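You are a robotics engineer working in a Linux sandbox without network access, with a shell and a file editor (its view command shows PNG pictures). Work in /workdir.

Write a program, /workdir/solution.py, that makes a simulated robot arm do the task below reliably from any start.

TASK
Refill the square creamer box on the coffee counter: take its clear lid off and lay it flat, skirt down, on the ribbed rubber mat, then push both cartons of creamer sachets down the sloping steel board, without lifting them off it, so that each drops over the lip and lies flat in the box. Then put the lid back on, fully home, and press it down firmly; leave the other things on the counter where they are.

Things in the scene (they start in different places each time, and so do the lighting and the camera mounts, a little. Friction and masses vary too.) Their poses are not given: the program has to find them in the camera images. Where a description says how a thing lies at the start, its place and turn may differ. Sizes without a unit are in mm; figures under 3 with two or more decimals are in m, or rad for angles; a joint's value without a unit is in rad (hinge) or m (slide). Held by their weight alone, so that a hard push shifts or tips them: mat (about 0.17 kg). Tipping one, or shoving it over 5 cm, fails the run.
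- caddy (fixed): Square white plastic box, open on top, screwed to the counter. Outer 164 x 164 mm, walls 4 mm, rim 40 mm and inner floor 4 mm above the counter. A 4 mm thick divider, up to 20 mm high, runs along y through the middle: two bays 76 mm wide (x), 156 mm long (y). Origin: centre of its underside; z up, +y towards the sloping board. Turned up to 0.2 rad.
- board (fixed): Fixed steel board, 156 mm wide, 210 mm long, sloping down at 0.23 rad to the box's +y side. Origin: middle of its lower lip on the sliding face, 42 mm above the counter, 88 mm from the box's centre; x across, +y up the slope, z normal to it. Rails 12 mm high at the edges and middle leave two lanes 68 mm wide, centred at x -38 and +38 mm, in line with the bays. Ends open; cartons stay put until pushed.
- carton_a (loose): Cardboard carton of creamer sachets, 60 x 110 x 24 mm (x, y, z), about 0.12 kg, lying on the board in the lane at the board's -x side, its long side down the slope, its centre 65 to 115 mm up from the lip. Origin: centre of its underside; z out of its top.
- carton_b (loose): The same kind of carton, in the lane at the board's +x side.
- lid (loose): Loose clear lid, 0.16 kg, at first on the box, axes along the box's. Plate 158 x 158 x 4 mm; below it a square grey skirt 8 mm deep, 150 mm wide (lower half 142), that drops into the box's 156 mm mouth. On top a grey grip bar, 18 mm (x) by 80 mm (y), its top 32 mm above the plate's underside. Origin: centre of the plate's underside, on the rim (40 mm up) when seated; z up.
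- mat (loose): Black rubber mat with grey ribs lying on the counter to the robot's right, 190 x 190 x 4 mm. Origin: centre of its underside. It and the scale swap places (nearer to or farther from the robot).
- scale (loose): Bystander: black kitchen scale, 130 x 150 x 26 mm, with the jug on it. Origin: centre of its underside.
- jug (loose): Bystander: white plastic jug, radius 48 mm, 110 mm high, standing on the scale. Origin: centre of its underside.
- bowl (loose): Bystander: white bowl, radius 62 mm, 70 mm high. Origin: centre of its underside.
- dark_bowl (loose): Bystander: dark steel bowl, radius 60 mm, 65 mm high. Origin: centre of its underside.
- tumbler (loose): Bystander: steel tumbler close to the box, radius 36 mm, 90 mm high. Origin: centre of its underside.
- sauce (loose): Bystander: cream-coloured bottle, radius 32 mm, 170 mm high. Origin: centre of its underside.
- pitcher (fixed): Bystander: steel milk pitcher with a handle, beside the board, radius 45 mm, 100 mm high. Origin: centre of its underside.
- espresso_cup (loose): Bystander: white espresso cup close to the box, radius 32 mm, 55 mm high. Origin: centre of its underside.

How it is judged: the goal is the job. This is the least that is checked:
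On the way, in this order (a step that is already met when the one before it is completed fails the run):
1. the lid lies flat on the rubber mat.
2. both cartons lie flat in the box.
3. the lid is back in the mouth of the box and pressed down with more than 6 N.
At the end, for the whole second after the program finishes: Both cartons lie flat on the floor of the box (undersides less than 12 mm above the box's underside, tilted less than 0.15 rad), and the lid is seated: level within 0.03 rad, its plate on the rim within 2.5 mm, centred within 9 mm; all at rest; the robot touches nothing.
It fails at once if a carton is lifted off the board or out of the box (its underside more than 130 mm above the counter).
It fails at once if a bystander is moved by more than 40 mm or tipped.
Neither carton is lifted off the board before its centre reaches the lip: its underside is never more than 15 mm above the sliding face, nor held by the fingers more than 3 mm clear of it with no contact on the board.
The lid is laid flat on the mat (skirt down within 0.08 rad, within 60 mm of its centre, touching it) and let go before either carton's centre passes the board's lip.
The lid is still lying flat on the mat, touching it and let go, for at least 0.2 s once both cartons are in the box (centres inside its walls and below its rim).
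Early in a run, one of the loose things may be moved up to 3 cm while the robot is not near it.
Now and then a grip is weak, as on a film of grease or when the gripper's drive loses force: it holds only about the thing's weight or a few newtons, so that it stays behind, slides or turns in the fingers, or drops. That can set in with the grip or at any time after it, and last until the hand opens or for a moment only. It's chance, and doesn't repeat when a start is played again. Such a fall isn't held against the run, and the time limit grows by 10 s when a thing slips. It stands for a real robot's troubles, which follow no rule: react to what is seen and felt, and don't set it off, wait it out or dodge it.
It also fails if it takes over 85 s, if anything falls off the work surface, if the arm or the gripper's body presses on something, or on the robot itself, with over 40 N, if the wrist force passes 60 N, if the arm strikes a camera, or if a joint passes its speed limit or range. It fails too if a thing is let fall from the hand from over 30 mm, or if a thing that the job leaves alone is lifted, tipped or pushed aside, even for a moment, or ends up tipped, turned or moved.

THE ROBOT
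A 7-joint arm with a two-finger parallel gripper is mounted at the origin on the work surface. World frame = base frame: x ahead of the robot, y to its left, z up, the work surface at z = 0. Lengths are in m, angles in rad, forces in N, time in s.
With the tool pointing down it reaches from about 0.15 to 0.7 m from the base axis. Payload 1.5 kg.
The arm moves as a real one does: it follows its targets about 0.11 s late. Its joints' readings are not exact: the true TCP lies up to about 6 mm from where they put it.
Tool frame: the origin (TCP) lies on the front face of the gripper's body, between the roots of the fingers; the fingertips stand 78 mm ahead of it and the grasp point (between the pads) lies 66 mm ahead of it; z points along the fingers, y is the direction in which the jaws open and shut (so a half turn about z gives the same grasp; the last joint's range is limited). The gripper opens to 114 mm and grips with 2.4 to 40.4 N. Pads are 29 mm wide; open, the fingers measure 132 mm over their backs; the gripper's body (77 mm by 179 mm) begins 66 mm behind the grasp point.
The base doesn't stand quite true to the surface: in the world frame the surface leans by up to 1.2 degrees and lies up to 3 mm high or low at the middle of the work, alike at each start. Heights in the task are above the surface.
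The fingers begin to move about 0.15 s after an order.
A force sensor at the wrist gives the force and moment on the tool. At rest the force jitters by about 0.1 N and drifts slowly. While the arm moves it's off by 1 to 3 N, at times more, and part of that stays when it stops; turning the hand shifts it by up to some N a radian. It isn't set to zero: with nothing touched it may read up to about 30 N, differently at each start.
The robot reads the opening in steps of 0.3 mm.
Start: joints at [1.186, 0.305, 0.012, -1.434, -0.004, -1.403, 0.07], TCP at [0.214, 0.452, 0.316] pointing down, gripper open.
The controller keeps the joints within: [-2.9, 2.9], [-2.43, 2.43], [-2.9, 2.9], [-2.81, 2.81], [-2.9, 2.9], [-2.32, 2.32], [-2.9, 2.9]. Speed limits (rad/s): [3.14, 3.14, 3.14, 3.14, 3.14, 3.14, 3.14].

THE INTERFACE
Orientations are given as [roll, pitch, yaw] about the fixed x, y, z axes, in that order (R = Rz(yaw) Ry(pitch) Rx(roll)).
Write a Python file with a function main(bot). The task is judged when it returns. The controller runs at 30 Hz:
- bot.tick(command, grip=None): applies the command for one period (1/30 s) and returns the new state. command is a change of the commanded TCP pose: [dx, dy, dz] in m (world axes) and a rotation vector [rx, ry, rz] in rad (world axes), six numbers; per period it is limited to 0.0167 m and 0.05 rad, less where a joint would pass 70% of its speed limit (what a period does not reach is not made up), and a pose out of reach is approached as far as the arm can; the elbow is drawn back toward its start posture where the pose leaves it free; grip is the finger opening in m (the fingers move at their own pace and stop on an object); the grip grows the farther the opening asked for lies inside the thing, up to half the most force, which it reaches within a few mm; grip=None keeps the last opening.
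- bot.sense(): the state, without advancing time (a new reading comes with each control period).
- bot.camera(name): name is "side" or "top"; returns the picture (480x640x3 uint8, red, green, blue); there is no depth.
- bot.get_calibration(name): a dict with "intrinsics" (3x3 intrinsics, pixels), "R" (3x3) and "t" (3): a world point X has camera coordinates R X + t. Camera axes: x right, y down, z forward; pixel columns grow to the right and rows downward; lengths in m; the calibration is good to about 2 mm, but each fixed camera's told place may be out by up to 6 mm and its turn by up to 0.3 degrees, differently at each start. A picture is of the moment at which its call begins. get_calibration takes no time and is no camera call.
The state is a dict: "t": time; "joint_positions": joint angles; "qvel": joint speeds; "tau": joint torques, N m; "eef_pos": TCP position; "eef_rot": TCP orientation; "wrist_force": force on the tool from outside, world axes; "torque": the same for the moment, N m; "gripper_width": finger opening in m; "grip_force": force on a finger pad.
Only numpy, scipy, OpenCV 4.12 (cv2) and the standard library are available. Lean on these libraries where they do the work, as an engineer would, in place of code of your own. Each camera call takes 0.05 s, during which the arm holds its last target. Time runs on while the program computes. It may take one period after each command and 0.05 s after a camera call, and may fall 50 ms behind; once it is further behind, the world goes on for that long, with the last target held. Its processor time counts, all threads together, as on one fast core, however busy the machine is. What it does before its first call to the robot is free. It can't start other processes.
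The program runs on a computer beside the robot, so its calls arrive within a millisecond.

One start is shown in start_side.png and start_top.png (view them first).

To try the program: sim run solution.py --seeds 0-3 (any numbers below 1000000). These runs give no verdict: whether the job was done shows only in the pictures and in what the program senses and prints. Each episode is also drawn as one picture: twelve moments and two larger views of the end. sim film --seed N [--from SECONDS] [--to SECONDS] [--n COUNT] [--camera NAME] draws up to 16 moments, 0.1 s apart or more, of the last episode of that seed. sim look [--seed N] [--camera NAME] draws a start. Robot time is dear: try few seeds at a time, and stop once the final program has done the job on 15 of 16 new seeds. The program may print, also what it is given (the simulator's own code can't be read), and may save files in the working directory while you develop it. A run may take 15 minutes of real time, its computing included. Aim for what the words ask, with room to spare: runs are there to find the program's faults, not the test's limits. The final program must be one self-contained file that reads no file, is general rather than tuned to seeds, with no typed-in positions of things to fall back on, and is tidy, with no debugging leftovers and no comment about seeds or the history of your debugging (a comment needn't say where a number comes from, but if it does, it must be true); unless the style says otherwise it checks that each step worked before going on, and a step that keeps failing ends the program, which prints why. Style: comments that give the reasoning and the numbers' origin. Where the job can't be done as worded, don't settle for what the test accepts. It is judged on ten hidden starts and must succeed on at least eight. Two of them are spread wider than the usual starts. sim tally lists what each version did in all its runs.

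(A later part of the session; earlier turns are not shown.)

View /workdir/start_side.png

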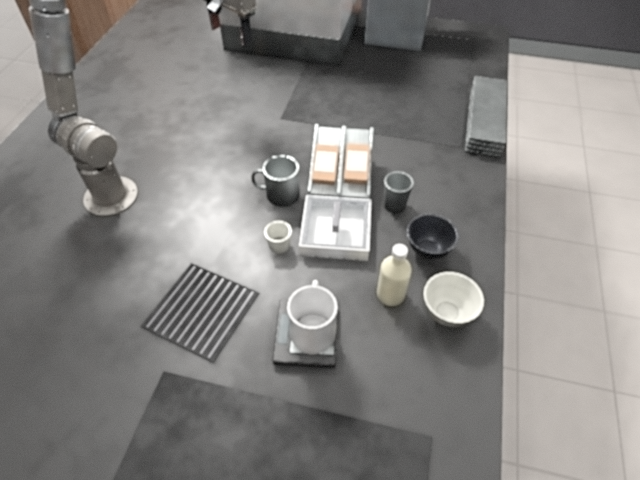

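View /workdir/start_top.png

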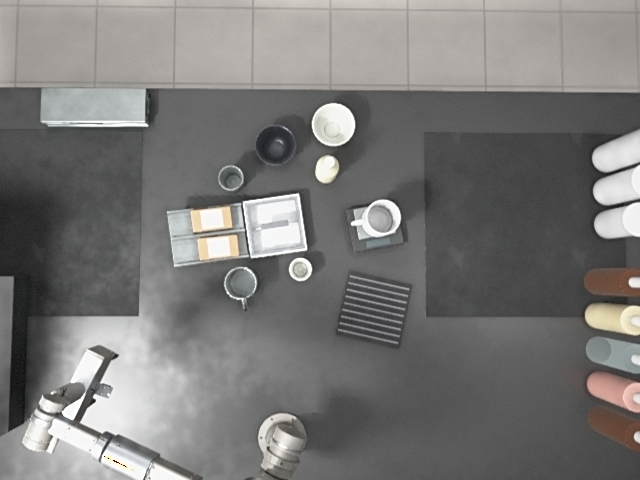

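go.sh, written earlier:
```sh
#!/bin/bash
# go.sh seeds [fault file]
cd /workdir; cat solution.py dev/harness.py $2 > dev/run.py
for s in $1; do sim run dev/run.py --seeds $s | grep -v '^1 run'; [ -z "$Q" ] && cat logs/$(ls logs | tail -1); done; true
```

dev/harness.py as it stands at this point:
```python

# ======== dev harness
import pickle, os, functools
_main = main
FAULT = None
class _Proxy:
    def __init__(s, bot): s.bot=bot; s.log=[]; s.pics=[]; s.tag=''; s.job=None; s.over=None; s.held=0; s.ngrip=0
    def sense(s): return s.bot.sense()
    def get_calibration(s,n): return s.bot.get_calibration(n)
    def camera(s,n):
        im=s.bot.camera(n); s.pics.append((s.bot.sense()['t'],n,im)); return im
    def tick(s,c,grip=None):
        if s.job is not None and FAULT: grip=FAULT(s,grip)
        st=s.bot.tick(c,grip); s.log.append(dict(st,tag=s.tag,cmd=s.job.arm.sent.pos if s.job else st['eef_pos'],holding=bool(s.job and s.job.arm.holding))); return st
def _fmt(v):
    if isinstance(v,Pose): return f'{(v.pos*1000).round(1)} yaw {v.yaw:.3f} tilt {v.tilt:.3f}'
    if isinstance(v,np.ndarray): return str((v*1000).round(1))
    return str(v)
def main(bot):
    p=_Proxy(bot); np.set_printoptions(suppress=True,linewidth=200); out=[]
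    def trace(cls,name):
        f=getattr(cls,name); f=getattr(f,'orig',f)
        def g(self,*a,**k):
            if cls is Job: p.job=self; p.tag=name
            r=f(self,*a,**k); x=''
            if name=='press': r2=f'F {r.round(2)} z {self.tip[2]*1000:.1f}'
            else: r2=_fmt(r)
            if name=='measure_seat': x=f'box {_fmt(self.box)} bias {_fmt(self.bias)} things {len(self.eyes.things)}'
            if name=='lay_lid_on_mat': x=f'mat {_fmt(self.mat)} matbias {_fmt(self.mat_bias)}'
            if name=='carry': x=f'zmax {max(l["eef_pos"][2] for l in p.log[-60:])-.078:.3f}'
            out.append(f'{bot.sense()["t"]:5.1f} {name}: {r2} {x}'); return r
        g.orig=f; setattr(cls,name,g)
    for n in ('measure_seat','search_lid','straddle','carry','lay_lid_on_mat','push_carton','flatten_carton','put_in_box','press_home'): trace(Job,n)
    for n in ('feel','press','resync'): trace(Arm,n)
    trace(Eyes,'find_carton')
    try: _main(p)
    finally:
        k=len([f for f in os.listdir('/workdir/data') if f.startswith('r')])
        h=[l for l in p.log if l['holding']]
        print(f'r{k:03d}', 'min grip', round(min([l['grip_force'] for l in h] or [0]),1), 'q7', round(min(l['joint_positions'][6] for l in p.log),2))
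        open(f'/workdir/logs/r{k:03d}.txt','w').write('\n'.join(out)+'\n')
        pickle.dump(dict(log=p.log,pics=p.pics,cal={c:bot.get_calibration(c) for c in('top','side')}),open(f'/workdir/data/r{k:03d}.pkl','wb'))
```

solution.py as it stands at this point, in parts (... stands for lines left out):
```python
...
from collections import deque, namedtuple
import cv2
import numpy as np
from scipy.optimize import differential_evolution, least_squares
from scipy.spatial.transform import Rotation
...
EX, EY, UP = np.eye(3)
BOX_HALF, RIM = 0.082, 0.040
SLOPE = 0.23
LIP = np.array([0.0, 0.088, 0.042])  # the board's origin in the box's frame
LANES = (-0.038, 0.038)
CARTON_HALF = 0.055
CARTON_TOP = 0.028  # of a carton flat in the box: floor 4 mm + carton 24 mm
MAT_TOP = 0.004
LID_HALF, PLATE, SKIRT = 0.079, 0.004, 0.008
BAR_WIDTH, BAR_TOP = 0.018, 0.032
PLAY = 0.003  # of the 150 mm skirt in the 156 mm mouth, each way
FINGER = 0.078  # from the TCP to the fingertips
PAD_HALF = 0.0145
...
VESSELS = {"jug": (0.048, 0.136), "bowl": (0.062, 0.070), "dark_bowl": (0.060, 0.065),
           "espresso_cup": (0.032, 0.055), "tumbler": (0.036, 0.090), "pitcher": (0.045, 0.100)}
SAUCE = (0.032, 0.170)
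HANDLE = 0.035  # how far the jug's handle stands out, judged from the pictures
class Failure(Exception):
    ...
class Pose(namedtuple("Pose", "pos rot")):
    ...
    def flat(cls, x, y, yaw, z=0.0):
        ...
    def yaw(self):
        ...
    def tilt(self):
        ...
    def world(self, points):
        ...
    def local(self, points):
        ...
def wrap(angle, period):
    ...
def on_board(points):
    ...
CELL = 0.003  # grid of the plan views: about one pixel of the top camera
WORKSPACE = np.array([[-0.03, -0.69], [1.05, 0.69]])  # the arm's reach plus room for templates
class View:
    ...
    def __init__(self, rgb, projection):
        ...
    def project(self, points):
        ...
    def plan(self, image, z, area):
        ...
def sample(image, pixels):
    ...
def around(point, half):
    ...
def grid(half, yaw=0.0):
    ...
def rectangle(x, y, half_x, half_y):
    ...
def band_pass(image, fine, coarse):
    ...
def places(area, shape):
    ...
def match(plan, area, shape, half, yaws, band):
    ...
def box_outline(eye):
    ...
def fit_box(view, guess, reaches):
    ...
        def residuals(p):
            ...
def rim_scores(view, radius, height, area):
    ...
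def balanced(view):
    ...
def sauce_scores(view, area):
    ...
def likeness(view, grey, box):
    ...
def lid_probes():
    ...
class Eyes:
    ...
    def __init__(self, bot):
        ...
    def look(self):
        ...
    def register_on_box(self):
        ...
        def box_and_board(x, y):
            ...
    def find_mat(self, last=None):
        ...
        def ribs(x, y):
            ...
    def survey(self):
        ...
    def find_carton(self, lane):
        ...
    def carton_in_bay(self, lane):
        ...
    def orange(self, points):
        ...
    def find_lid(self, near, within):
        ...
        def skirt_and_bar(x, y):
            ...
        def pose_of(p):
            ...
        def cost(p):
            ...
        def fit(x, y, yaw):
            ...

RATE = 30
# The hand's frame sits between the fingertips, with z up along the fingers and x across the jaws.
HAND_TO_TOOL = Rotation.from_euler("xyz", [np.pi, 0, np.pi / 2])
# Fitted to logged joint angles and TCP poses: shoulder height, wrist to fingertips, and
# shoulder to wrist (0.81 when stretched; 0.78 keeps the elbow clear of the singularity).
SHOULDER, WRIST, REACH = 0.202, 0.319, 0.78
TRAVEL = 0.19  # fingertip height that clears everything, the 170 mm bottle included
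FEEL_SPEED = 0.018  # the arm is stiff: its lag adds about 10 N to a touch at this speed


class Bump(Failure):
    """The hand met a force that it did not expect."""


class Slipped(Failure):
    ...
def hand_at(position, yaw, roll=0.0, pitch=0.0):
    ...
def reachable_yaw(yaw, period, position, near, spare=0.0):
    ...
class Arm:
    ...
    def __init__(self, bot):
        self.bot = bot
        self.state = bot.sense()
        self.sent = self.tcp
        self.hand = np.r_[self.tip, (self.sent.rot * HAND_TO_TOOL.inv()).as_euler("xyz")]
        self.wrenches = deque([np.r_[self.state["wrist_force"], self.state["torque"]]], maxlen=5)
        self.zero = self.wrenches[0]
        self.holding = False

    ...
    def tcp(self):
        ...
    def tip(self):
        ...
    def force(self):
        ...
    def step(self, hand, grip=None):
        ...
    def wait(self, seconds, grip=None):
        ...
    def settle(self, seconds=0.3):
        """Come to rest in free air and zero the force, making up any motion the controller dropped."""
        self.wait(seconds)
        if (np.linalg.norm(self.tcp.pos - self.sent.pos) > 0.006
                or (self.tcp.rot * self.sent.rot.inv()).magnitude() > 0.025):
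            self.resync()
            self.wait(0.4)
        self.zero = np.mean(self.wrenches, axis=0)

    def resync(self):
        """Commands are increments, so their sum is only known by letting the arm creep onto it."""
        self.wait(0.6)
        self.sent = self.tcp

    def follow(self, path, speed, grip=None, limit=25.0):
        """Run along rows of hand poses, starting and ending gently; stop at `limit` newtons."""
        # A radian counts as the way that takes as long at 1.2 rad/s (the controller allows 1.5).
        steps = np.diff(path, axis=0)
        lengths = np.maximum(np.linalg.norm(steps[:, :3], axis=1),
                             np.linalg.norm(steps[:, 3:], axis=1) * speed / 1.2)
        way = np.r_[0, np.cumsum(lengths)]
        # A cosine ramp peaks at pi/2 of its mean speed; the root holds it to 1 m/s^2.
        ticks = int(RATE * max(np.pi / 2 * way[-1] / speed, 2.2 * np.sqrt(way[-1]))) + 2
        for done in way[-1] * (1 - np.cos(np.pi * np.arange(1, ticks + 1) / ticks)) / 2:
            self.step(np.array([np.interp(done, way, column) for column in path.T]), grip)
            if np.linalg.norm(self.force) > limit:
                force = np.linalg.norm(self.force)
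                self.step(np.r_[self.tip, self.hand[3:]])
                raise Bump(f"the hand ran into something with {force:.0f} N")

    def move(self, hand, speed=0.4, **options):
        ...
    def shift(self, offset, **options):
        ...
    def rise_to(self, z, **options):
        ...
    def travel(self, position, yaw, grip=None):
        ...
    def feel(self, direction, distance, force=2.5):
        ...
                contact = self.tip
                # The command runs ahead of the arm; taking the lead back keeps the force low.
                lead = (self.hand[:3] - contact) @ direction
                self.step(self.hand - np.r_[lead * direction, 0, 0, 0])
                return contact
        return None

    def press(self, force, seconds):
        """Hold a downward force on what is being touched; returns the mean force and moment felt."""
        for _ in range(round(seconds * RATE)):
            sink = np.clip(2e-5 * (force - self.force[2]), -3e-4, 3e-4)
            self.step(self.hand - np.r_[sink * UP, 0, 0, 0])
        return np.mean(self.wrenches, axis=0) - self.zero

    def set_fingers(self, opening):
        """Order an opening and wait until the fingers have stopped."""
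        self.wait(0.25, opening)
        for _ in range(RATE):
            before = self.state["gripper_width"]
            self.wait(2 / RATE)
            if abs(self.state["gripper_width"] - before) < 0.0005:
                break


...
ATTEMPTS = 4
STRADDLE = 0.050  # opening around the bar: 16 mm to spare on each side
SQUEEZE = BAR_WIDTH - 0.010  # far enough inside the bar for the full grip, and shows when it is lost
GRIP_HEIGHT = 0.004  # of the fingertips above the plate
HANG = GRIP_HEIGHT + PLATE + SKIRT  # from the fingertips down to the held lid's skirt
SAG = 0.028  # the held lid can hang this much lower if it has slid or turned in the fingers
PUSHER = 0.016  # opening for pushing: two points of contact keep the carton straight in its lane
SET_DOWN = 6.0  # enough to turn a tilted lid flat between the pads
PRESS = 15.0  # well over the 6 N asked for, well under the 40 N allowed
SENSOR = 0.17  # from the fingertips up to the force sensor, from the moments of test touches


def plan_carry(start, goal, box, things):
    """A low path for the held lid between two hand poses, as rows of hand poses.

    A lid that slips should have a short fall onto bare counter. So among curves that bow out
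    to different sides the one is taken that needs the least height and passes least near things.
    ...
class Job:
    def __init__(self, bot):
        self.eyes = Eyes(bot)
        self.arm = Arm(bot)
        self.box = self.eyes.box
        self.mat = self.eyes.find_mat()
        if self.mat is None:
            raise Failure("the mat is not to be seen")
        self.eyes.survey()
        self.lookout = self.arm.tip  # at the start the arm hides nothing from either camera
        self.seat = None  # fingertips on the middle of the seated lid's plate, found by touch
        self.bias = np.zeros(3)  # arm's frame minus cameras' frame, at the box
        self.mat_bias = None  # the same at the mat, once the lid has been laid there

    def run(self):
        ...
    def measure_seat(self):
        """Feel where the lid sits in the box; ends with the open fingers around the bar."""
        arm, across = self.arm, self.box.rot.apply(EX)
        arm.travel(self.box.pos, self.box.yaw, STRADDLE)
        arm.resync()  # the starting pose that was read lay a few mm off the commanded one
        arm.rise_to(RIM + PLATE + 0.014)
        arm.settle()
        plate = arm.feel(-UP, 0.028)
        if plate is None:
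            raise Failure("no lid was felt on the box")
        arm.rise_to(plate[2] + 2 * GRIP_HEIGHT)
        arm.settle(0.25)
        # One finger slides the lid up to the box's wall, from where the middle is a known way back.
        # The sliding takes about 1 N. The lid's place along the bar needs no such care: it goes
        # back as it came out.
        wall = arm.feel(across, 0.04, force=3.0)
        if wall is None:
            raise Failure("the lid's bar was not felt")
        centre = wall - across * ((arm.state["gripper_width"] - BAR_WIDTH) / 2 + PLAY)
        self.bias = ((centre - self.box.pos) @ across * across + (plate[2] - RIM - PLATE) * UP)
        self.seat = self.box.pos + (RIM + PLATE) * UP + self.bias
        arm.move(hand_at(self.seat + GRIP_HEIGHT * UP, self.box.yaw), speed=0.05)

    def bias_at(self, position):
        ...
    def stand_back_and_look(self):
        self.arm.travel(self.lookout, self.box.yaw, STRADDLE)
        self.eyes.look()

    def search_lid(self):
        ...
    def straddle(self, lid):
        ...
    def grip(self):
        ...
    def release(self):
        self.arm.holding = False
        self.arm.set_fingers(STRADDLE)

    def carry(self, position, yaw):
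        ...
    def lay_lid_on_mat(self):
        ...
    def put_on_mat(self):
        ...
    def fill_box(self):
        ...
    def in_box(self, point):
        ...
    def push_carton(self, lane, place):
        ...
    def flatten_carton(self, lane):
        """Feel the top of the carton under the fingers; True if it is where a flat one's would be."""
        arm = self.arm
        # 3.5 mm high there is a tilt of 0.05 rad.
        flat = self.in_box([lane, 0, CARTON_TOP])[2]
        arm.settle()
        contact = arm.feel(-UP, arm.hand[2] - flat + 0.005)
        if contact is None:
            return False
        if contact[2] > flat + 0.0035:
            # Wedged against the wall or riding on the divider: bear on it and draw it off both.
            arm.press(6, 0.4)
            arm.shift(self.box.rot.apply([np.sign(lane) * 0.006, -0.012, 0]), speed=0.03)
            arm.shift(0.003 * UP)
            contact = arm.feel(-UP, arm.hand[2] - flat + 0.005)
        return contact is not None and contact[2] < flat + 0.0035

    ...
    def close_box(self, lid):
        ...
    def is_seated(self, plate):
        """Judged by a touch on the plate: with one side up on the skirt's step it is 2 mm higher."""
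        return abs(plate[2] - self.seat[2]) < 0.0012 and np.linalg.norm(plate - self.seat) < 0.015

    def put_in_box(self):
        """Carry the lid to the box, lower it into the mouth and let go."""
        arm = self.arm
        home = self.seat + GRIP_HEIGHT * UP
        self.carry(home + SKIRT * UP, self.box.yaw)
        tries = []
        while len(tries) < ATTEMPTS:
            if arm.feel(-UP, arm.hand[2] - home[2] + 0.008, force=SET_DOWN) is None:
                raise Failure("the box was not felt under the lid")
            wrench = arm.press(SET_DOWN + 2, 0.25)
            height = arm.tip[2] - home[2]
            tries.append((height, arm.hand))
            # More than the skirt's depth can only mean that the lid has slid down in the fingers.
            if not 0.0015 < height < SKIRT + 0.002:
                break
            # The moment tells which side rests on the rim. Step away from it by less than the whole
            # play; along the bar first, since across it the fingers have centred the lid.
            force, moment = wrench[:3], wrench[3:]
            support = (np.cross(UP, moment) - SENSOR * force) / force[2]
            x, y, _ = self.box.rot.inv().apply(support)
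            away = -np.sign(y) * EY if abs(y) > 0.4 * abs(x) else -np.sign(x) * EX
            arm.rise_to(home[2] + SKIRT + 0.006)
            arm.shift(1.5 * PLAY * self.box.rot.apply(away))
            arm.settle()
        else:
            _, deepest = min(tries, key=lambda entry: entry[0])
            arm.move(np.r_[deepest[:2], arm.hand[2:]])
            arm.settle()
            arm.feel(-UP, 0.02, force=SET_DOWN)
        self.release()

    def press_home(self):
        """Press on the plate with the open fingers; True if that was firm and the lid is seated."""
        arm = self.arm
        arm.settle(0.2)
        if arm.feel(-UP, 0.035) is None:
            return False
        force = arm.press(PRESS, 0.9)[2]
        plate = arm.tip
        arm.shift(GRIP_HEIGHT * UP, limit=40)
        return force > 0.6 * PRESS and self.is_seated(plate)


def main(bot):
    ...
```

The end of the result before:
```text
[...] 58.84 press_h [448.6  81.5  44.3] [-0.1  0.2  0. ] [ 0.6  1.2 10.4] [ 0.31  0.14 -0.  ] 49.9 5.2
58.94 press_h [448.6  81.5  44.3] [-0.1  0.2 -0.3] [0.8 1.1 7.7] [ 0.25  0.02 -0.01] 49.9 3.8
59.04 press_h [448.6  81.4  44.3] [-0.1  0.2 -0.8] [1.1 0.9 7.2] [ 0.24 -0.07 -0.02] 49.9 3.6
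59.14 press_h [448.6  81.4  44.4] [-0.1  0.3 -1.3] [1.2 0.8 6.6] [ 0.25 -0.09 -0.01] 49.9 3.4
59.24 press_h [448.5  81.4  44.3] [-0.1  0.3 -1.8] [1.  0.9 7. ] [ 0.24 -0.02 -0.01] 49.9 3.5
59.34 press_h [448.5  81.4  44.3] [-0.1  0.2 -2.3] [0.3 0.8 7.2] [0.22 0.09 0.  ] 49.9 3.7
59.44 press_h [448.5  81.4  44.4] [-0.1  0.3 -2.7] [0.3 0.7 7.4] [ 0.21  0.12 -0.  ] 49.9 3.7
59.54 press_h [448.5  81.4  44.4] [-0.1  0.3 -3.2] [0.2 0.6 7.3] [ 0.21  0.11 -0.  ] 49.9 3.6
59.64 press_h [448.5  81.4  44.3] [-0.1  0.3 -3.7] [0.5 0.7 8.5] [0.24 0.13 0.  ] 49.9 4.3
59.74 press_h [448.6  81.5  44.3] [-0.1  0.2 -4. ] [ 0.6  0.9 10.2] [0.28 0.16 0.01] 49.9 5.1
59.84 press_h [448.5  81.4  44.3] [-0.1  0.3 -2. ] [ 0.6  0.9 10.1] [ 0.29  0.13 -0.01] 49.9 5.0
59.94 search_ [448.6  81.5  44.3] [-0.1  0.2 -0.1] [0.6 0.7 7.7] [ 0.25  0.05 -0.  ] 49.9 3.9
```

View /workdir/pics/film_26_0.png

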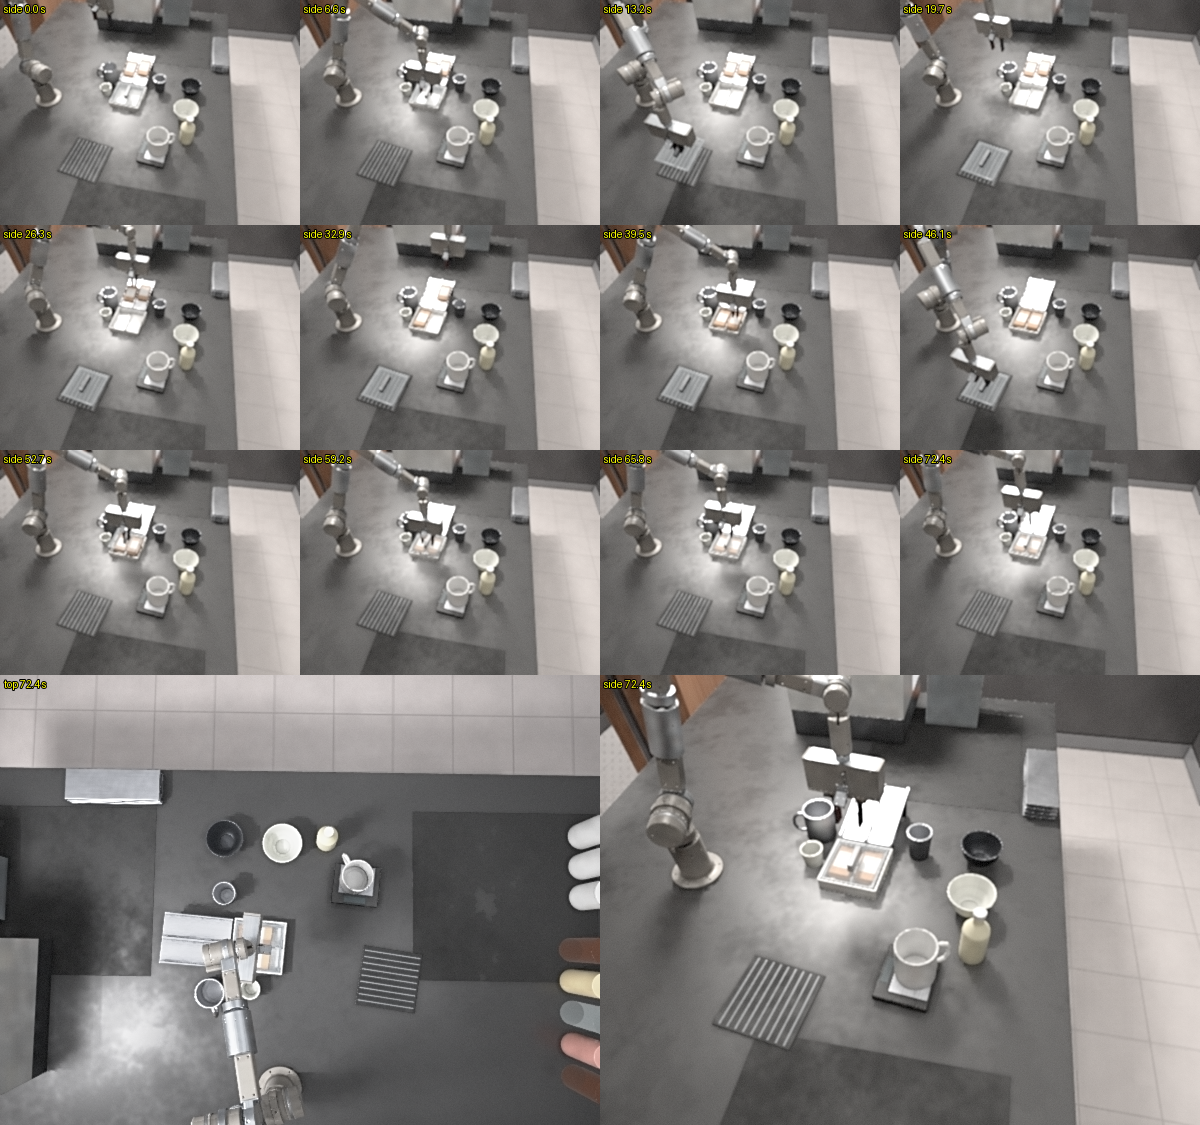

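```bash
cd /workdir; cat > dev/ed.py <<'E'
s=open('/workdir/solution.py').read()
def rep(a,b):
    global s
    assert s.count(a)==1,(s.count(a),a)
    s=s.replace(a,b)
def between(a,b,new):
    global s
    i=s.index(a); j=s.index(b,i); s=s[:i]+new+s[j:]
def save(): open('/workdir/solution.py','w').write(s)
E
python3 - <<'E'
exec(open('dev/ed.py').read())
rep('''TRAVEL = 0.19''','''START_TCP = np.array([0.214, 0.452, 0.316])  # here the arm hides nothing from either camera
TRAVEL = 0.19''')
rep("FEEL_SPEED = 0.018  # the arm is stiff: its lag adds about 10 N to a touch at this speed","FEEL_SPEED = 0.018  # at this speed the arm's lag adds about 6 N to a touch")
between("        self.sent = self.tcp\n        self.hand","        self.zero = self.wrenches[0]",'''        # Commands are increments, so their sum is kept here. It begins at the stated start, not
        # at the first reading, in which the arm still sags by a few mm.
        yaw = (self.tcp.rot * HAND_TO_TOOL.inv()).as_euler("xyz")[2]
        self.hand = hand_at(START_TCP - FINGER * UP, yaw)
        self.sent = Pose(START_TCP, Rotation.from_euler("z", yaw) * HAND_TO_TOOL)
        self.wrenches = deque([np.r_[self.state["wrist_force"], self.state["torque"]]], maxlen=RATE)
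''')
between("            self.resync()\n","    def follow(",'''            self.wait(0.8)  # joint friction: the arm only creeps onto its target
            self.sent = self.tcp
            self.wait(0.4)
        self.zero = np.mean(list(self.wrenches)[-5:], axis=0)

''')
between("    def press(","    def set_fingers",'''    def first_support(self):
        """Where, from the hand's axis, the force of the downward touch just made first came up."""
        recent = np.array(self.wrenches) - self.zero
        first = recent[recent[:, 2] > 2.0][:2].sum(axis=0)
        force, moment = first[:3], first[3:]
        return (np.cross(UP, moment) - SENSOR * force) / force[2]

    def press(self, force, seconds):
        """Bear down on what is being touched; returns the force held over the last third of a second.

        The arm's own integrator builds up force while the command lies below the surface, so
        the depth of the command is set in proportion to the force still missing.
        """
        surface = self.tip[2]
        for _ in range(round(seconds * RATE)):
            depth = np.clip(0.0006 * (force - self.force[2]), -0.002, 0.004)
            self.step(np.r_[self.hand[:2], surface - depth, self.hand[3:]])
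        return np.mean(list(self.wrenches)[-RATE // 3:], axis=0)[2] - self.zero[2]

''')
rep("SENSOR = 0.17  # from the fingertips up to the force sensor, from the moments of test touches\n","")
rep("START_TCP = np","SENSOR = 0.17  # from the fingertips up to the force sensor, going by the moments of touches\nSTART_TCP = np")
rep("        self.lookout = self.arm.tip  # at the start the arm hides nothing from either camera\n","")
rep("self.lookout","START_TCP")
rep("        arm.resync()  # the starting pose that was read lay a few mm off the commanded one\n","")
rep('''        self.arm.holding = False
        self.arm.set_fingers(STRADDLE)
''','''        """Open while easing off: if the bar has slid up, the fingertips would scrape over the plate."""
        arm = self.arm
        arm.holding = False
        arm.step(arm.hand + np.r_[GRIP_HEIGHT * UP, 0, 0, 0], STRADDLE)
        arm.set_fingers(STRADDLE)
''')
between("        tries = []\n","    def press_home",'''
        def lower():
            """How far short of home the lid stops."""
            contact = arm.feel(-UP, arm.hand[2] - home[2] + 0.008, force=SET_DOWN)
            if contact is None:
                raise Failure("the box was not felt under the lid")
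            return contact[2] - home[2]

        def lower_at(offset):
            arm.rise_to(home[2] + SKIRT + 0.006)
            arm.move(np.r_[(home + offset)[:2], arm.hand[2:]])
            arm.settle()
            return lower()

        tries = [(lower(), np.zeros(3))]
        # More than the skirt's depth can only mean that the lid has slid down in the fingers.
        if CAUGHT < tries[0][0] < SKIRT + 0.002:
            # One side is on the rim, and the moment tells which. Try places away from it, closer
            # together than the play is wide; by preference along the bar, where the lid is freer.
            x, y, _ = self.box.rot.inv().apply(arm.first_support())
            away = self.box.rot.apply(-np.sign(y) * EY if abs(y) > 0.4 * abs(x) else -np.sign(x) * EX)
            for steps in (1, 2, -1, 3):
                offset = 1.5 * PLAY * steps * away
                tries.append((lower_at(offset), offset))
                if tries[-1][0] < CAUGHT:
                    break
            else:
                lower_at(min(tries, key=lambda entry: entry[0])[1])
        self.release()

''')
rep('''        """Judged by a touch on the plate: with one side up on the skirt's step it is 2 mm higher."""
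        return abs(plate[2] - self.seat[2]) < 0.0012''','''        """Whether a touch on the plate found it where it was at the start."""
        return abs(plate[2] - self.seat[2]) < CAUGHT''')
rep("SET_DOWN = 6.0","CAUGHT = 0.0012  # with one side caught on the skirt's 4 mm step the lid's middle is 2 mm too high\nSET_DOWN = 6.0")
rep("force = arm.press(PRESS, 0.9)[2]","force = arm.press(PRESS, 1.0)")
rep('''            arm.shift(0.003 * UP)
''','''            arm.shift(0.006 * UP)
            arm.settle()
''')
save()
h=open('dev/harness.py').read().replace("f'F {r.round(2)} z","f'F {r:.1f} z").replace("'resync'","'first_support'")
open('dev/harness.py','w').write(h)
E
dev/go.sh "0 12 9"
```

```text
seed 0: ran (60.48 s, 1.51 s of it while the program computed)
  peaks (forces smoothed over 0.04 s; joint_speed as a share of its limit): {'wrist_N': 12.26, 'joint_speed': 0.46}
  printed:
    Done: both cartons are in the box and the lid is pressed home.
    r002 min grip 20.1 q7 -2.19
seed 0 drawn, picture: /workdir/pics/film_28_0.png
  5.0 feel: [444.7  77.3  44.2] 
  7.1 feel: [466.8  75.   52.3] 
  7.7 measure_seat: None box [444.5  77.5   0. ] yaw -0.087 tilt 0.000 bias [ 3.5 -0.3  0.2] things 7
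 12.9 carry: None zmax 0.101
 14.8 feel: [ 348.6 -336.4   17.7] 
 19.9 search_lid: [ 341.1 -329.3   38.1] yaw 2.986 tilt 0.056 
 19.9 lay_lid_on_mat: [ 341.1 -329.3   12. ] yaw 2.986 tilt 0.000 mat [ 345. -339.    0.] yaw 3.000 tilt 0.000 matbias [ 7.4 -7.   0.2]
 19.9 find_carton: 0.08900000000000013 
 24.0 feel: [433.1 341.6  88.2] 
 27.7 push_carton: True 
 29.1 feel: [412.8 107.8  28.3] 
 29.1 flatten_carton: True 
 29.1 find_carton: 0.11200000000000015 
 34.2 feel: [510.8 357.3  92.5] 
 38.2 push_carton: True 
 39.7 feel: [488.5 101.6  28.5] 
 39.7 flatten_carton: True 
 46.2 feel: [ 347.4 -342.4   13.5] 
 46.4 straddle: [ 347.4 -342.4   13.5] 
 51.6 carry: None zmax 0.100
 53.7 feel: [448.2  76.9  50. ] 
 53.7 first_support: [ -53.3   90.  -170. ] 
 55.6 feel: [448.2  73.1  48.2] 
 56.2 put_in_box: None 
 57.1 feel: [448.8  72.8  44.3] 
 58.1 press: F 10.3 z 44.2 
 58.3 press_home: True 
seed 12: stopped at 85.00 s: out of time (85.0 s, 3.15 s of it while the program computed)
  peaks (forces smoothed over 0.04 s; joint_speed as a share of its limit): {'wrist_N': 8.71, 'joint_speed': 0.44}
  printed:
    the lid is not home yet
    the lid is not home yet
    the lid is not home yet
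    r003 min grip 20.1 q7 -2.16
seed 12 drawn, picture: /workdir/pics/film_29_12.png
  5.5 feel: [554.6  71.3  44.6] 
  7.6 feel: [576.9  67.9  52.7] 
  8.2 measure_seat: None box [554.3  71.6   0. ] yaw -0.130 tilt 0.000 bias [ 3.9 -0.5  0.6] things 6
 13.0 carry: None zmax 0.102
 14.8 feel: [ 523.  -276.6   19. ] 
 19.9 search_lid: [ 515.4 -274.5    8.1] yaw 0.176 tilt 0.037 
 19.9 lay_lid_on_mat: [ 515.4 -274.5   12. ] yaw 0.176 tilt 0.000 mat [ 501. -285.    0.] yaw 0.180 tilt 0.000 matbias [ 7.5 -2.   0.6]
 19.9 find_carton: 0.07700000000000012 
 24.2 feel: [553.3 324.3  85.3] 
 27.8 push_carton: True 
 29.2 feel: [524.4 103.3  28.7] 
 29.2 flatten_carton: True 
 29.2 find_carton: 0.11100000000000015 
 34.3 feel: [633.2 346.7  92.9] 
 38.3 push_carton: True 
 39.7 feel: [599.8  93.5  29. ] 
 39.7 flatten_carton: True 
 45.9 feel: [ 522.9 -276.7   14.6] 
 46.0 straddle: [ 522.9 -276.7   14.6] 
 50.6 carry: None zmax 0.103
 52.9 feel: [558.2  70.7  48.5] 
 53.5 put_in_box: None 
 54.4 feel: [559.3  71.   44.7] 
 55.4 press: F 8.6 z 44.6 
 55.6 press_home: False 
 59.1 search_lid: [554.3  72.1  40. ] yaw 3.024 tilt 0.094 
 64.1 feel: [558.4  71.4  44.6] 
 64.3 straddle: [558.4  71.4  44.6] 
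 65.1 feel: [560.4  71.7  44.8] 
 66.1 press: F 7.6 z 44.7 
 66.3 press_home: False 
 69.9 search_lid: [554.2  71.6  40.4] yaw 3.020 tilt 0.096 
 75.0 feel: [558.3  70.9  44.6] 
 75.2 straddle: [558.3  70.9  44.6] 
 76.0 feel: [560.4  71.2  44.8] 
 77.0 press: F 7.6 z 44.7 
 77.2 press_home: False 
 80.9 search_lid: [554.2  71.9  40.1] yaw 3.017 tilt 0.094 
seed 9: stopped at 85.00 s: out of time (85.0 s, 2.48 s of it while the program computed)
  peaks (forces smoothed over 0.04 s; joint_speed as a share of its limit): {'wrist_N': 8.85, 'joint_speed': 0.46}
  printed:
    the lid is not home yet
    the lid is not home yet
    the lid is not home yet
    r003 min grip 20.1 q7 -2.26
seed 9 drawn, picture: /workdir/pics/film_30_9.png
  5.4 feel: [578.6  32.8  44.5] 
  7.3 feel: [598.4  34.6  52.6] 
  8.0 measure_seat: None box [578.3  33.    0. ] yaw 0.108 tilt 0.000 bias [1.1 0.1 0.5] things 7
 12.8 carry: None zmax 0.100
 14.8 feel: [ 550.2 -342.2   19. ] 
 20.0 search_lid: [ 544.8 -342.2    8. ] yaw 0.210 tilt 0.052 
 20.0 lay_lid_on_mat: [ 544.8 -342.2   12. ] yaw 0.210 tilt 0.000 mat [ 552. -351.    0.] yaw 0.210 tilt 0.000 matbias [5.3 0.4 0.5]
 20.0 find_carton: 0.10600000000000015 
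 24.2 feel: [511.9 306.1  92.1] 
 28.1 push_carton: True 
 29.6 feel: [538.9  56.7  28.4] 
 29.6 flatten_carton: True 
 29.6 find_carton: 0.10000000000000014 
 34.5 feel: [588.1 308.5  91.3] 
 38.4 push_carton: True 
 39.9 feel: [614.5  64.7  28.8] 
 39.9 flatten_carton: True 
 46.2 feel: [ 550.3 -342.1   14.5] 
 46.4 straddle: [ 550.3 -342.1   14.5] 
 51.2 carry: None zmax 0.099
 53.7 feel: [579.7  32.8  45. ] 
 54.3 put_in_box: None 
 55.1 feel: [581.3  33.1  44.5] 
 56.1 press: F 6.0 z 44.5 
 56.3 press_home: False 
 60.0 search_lid: [577.1  30.8  40. ] yaw 0.100 tilt 0.076 
 65.2 feel: [578.5  30.7  44.4] 
 65.5 straddle: [578.5  30.7  44.4] 
 66.2 feel: [580.5  30.9  44.5] 
 67.2 press: F 6.0 z 44.5 
 67.5 press_home: False 
 71.0 search_lid: [576.5  30.9  40. ] yaw 0.098 tilt 0.079 
 76.3 feel: [577.9  30.8  44.3] 
 76.5 straddle: [577.9  30.8  44.3] 
 77.2 feel: [579.3  30.9  44.4] 
 78.2 press: F 6.8 z 44.4 
 78.4 press_home: False 
 82.2 search_lid: [576.4  30.9  40. ] yaw 0.095 tilt 0.076
```

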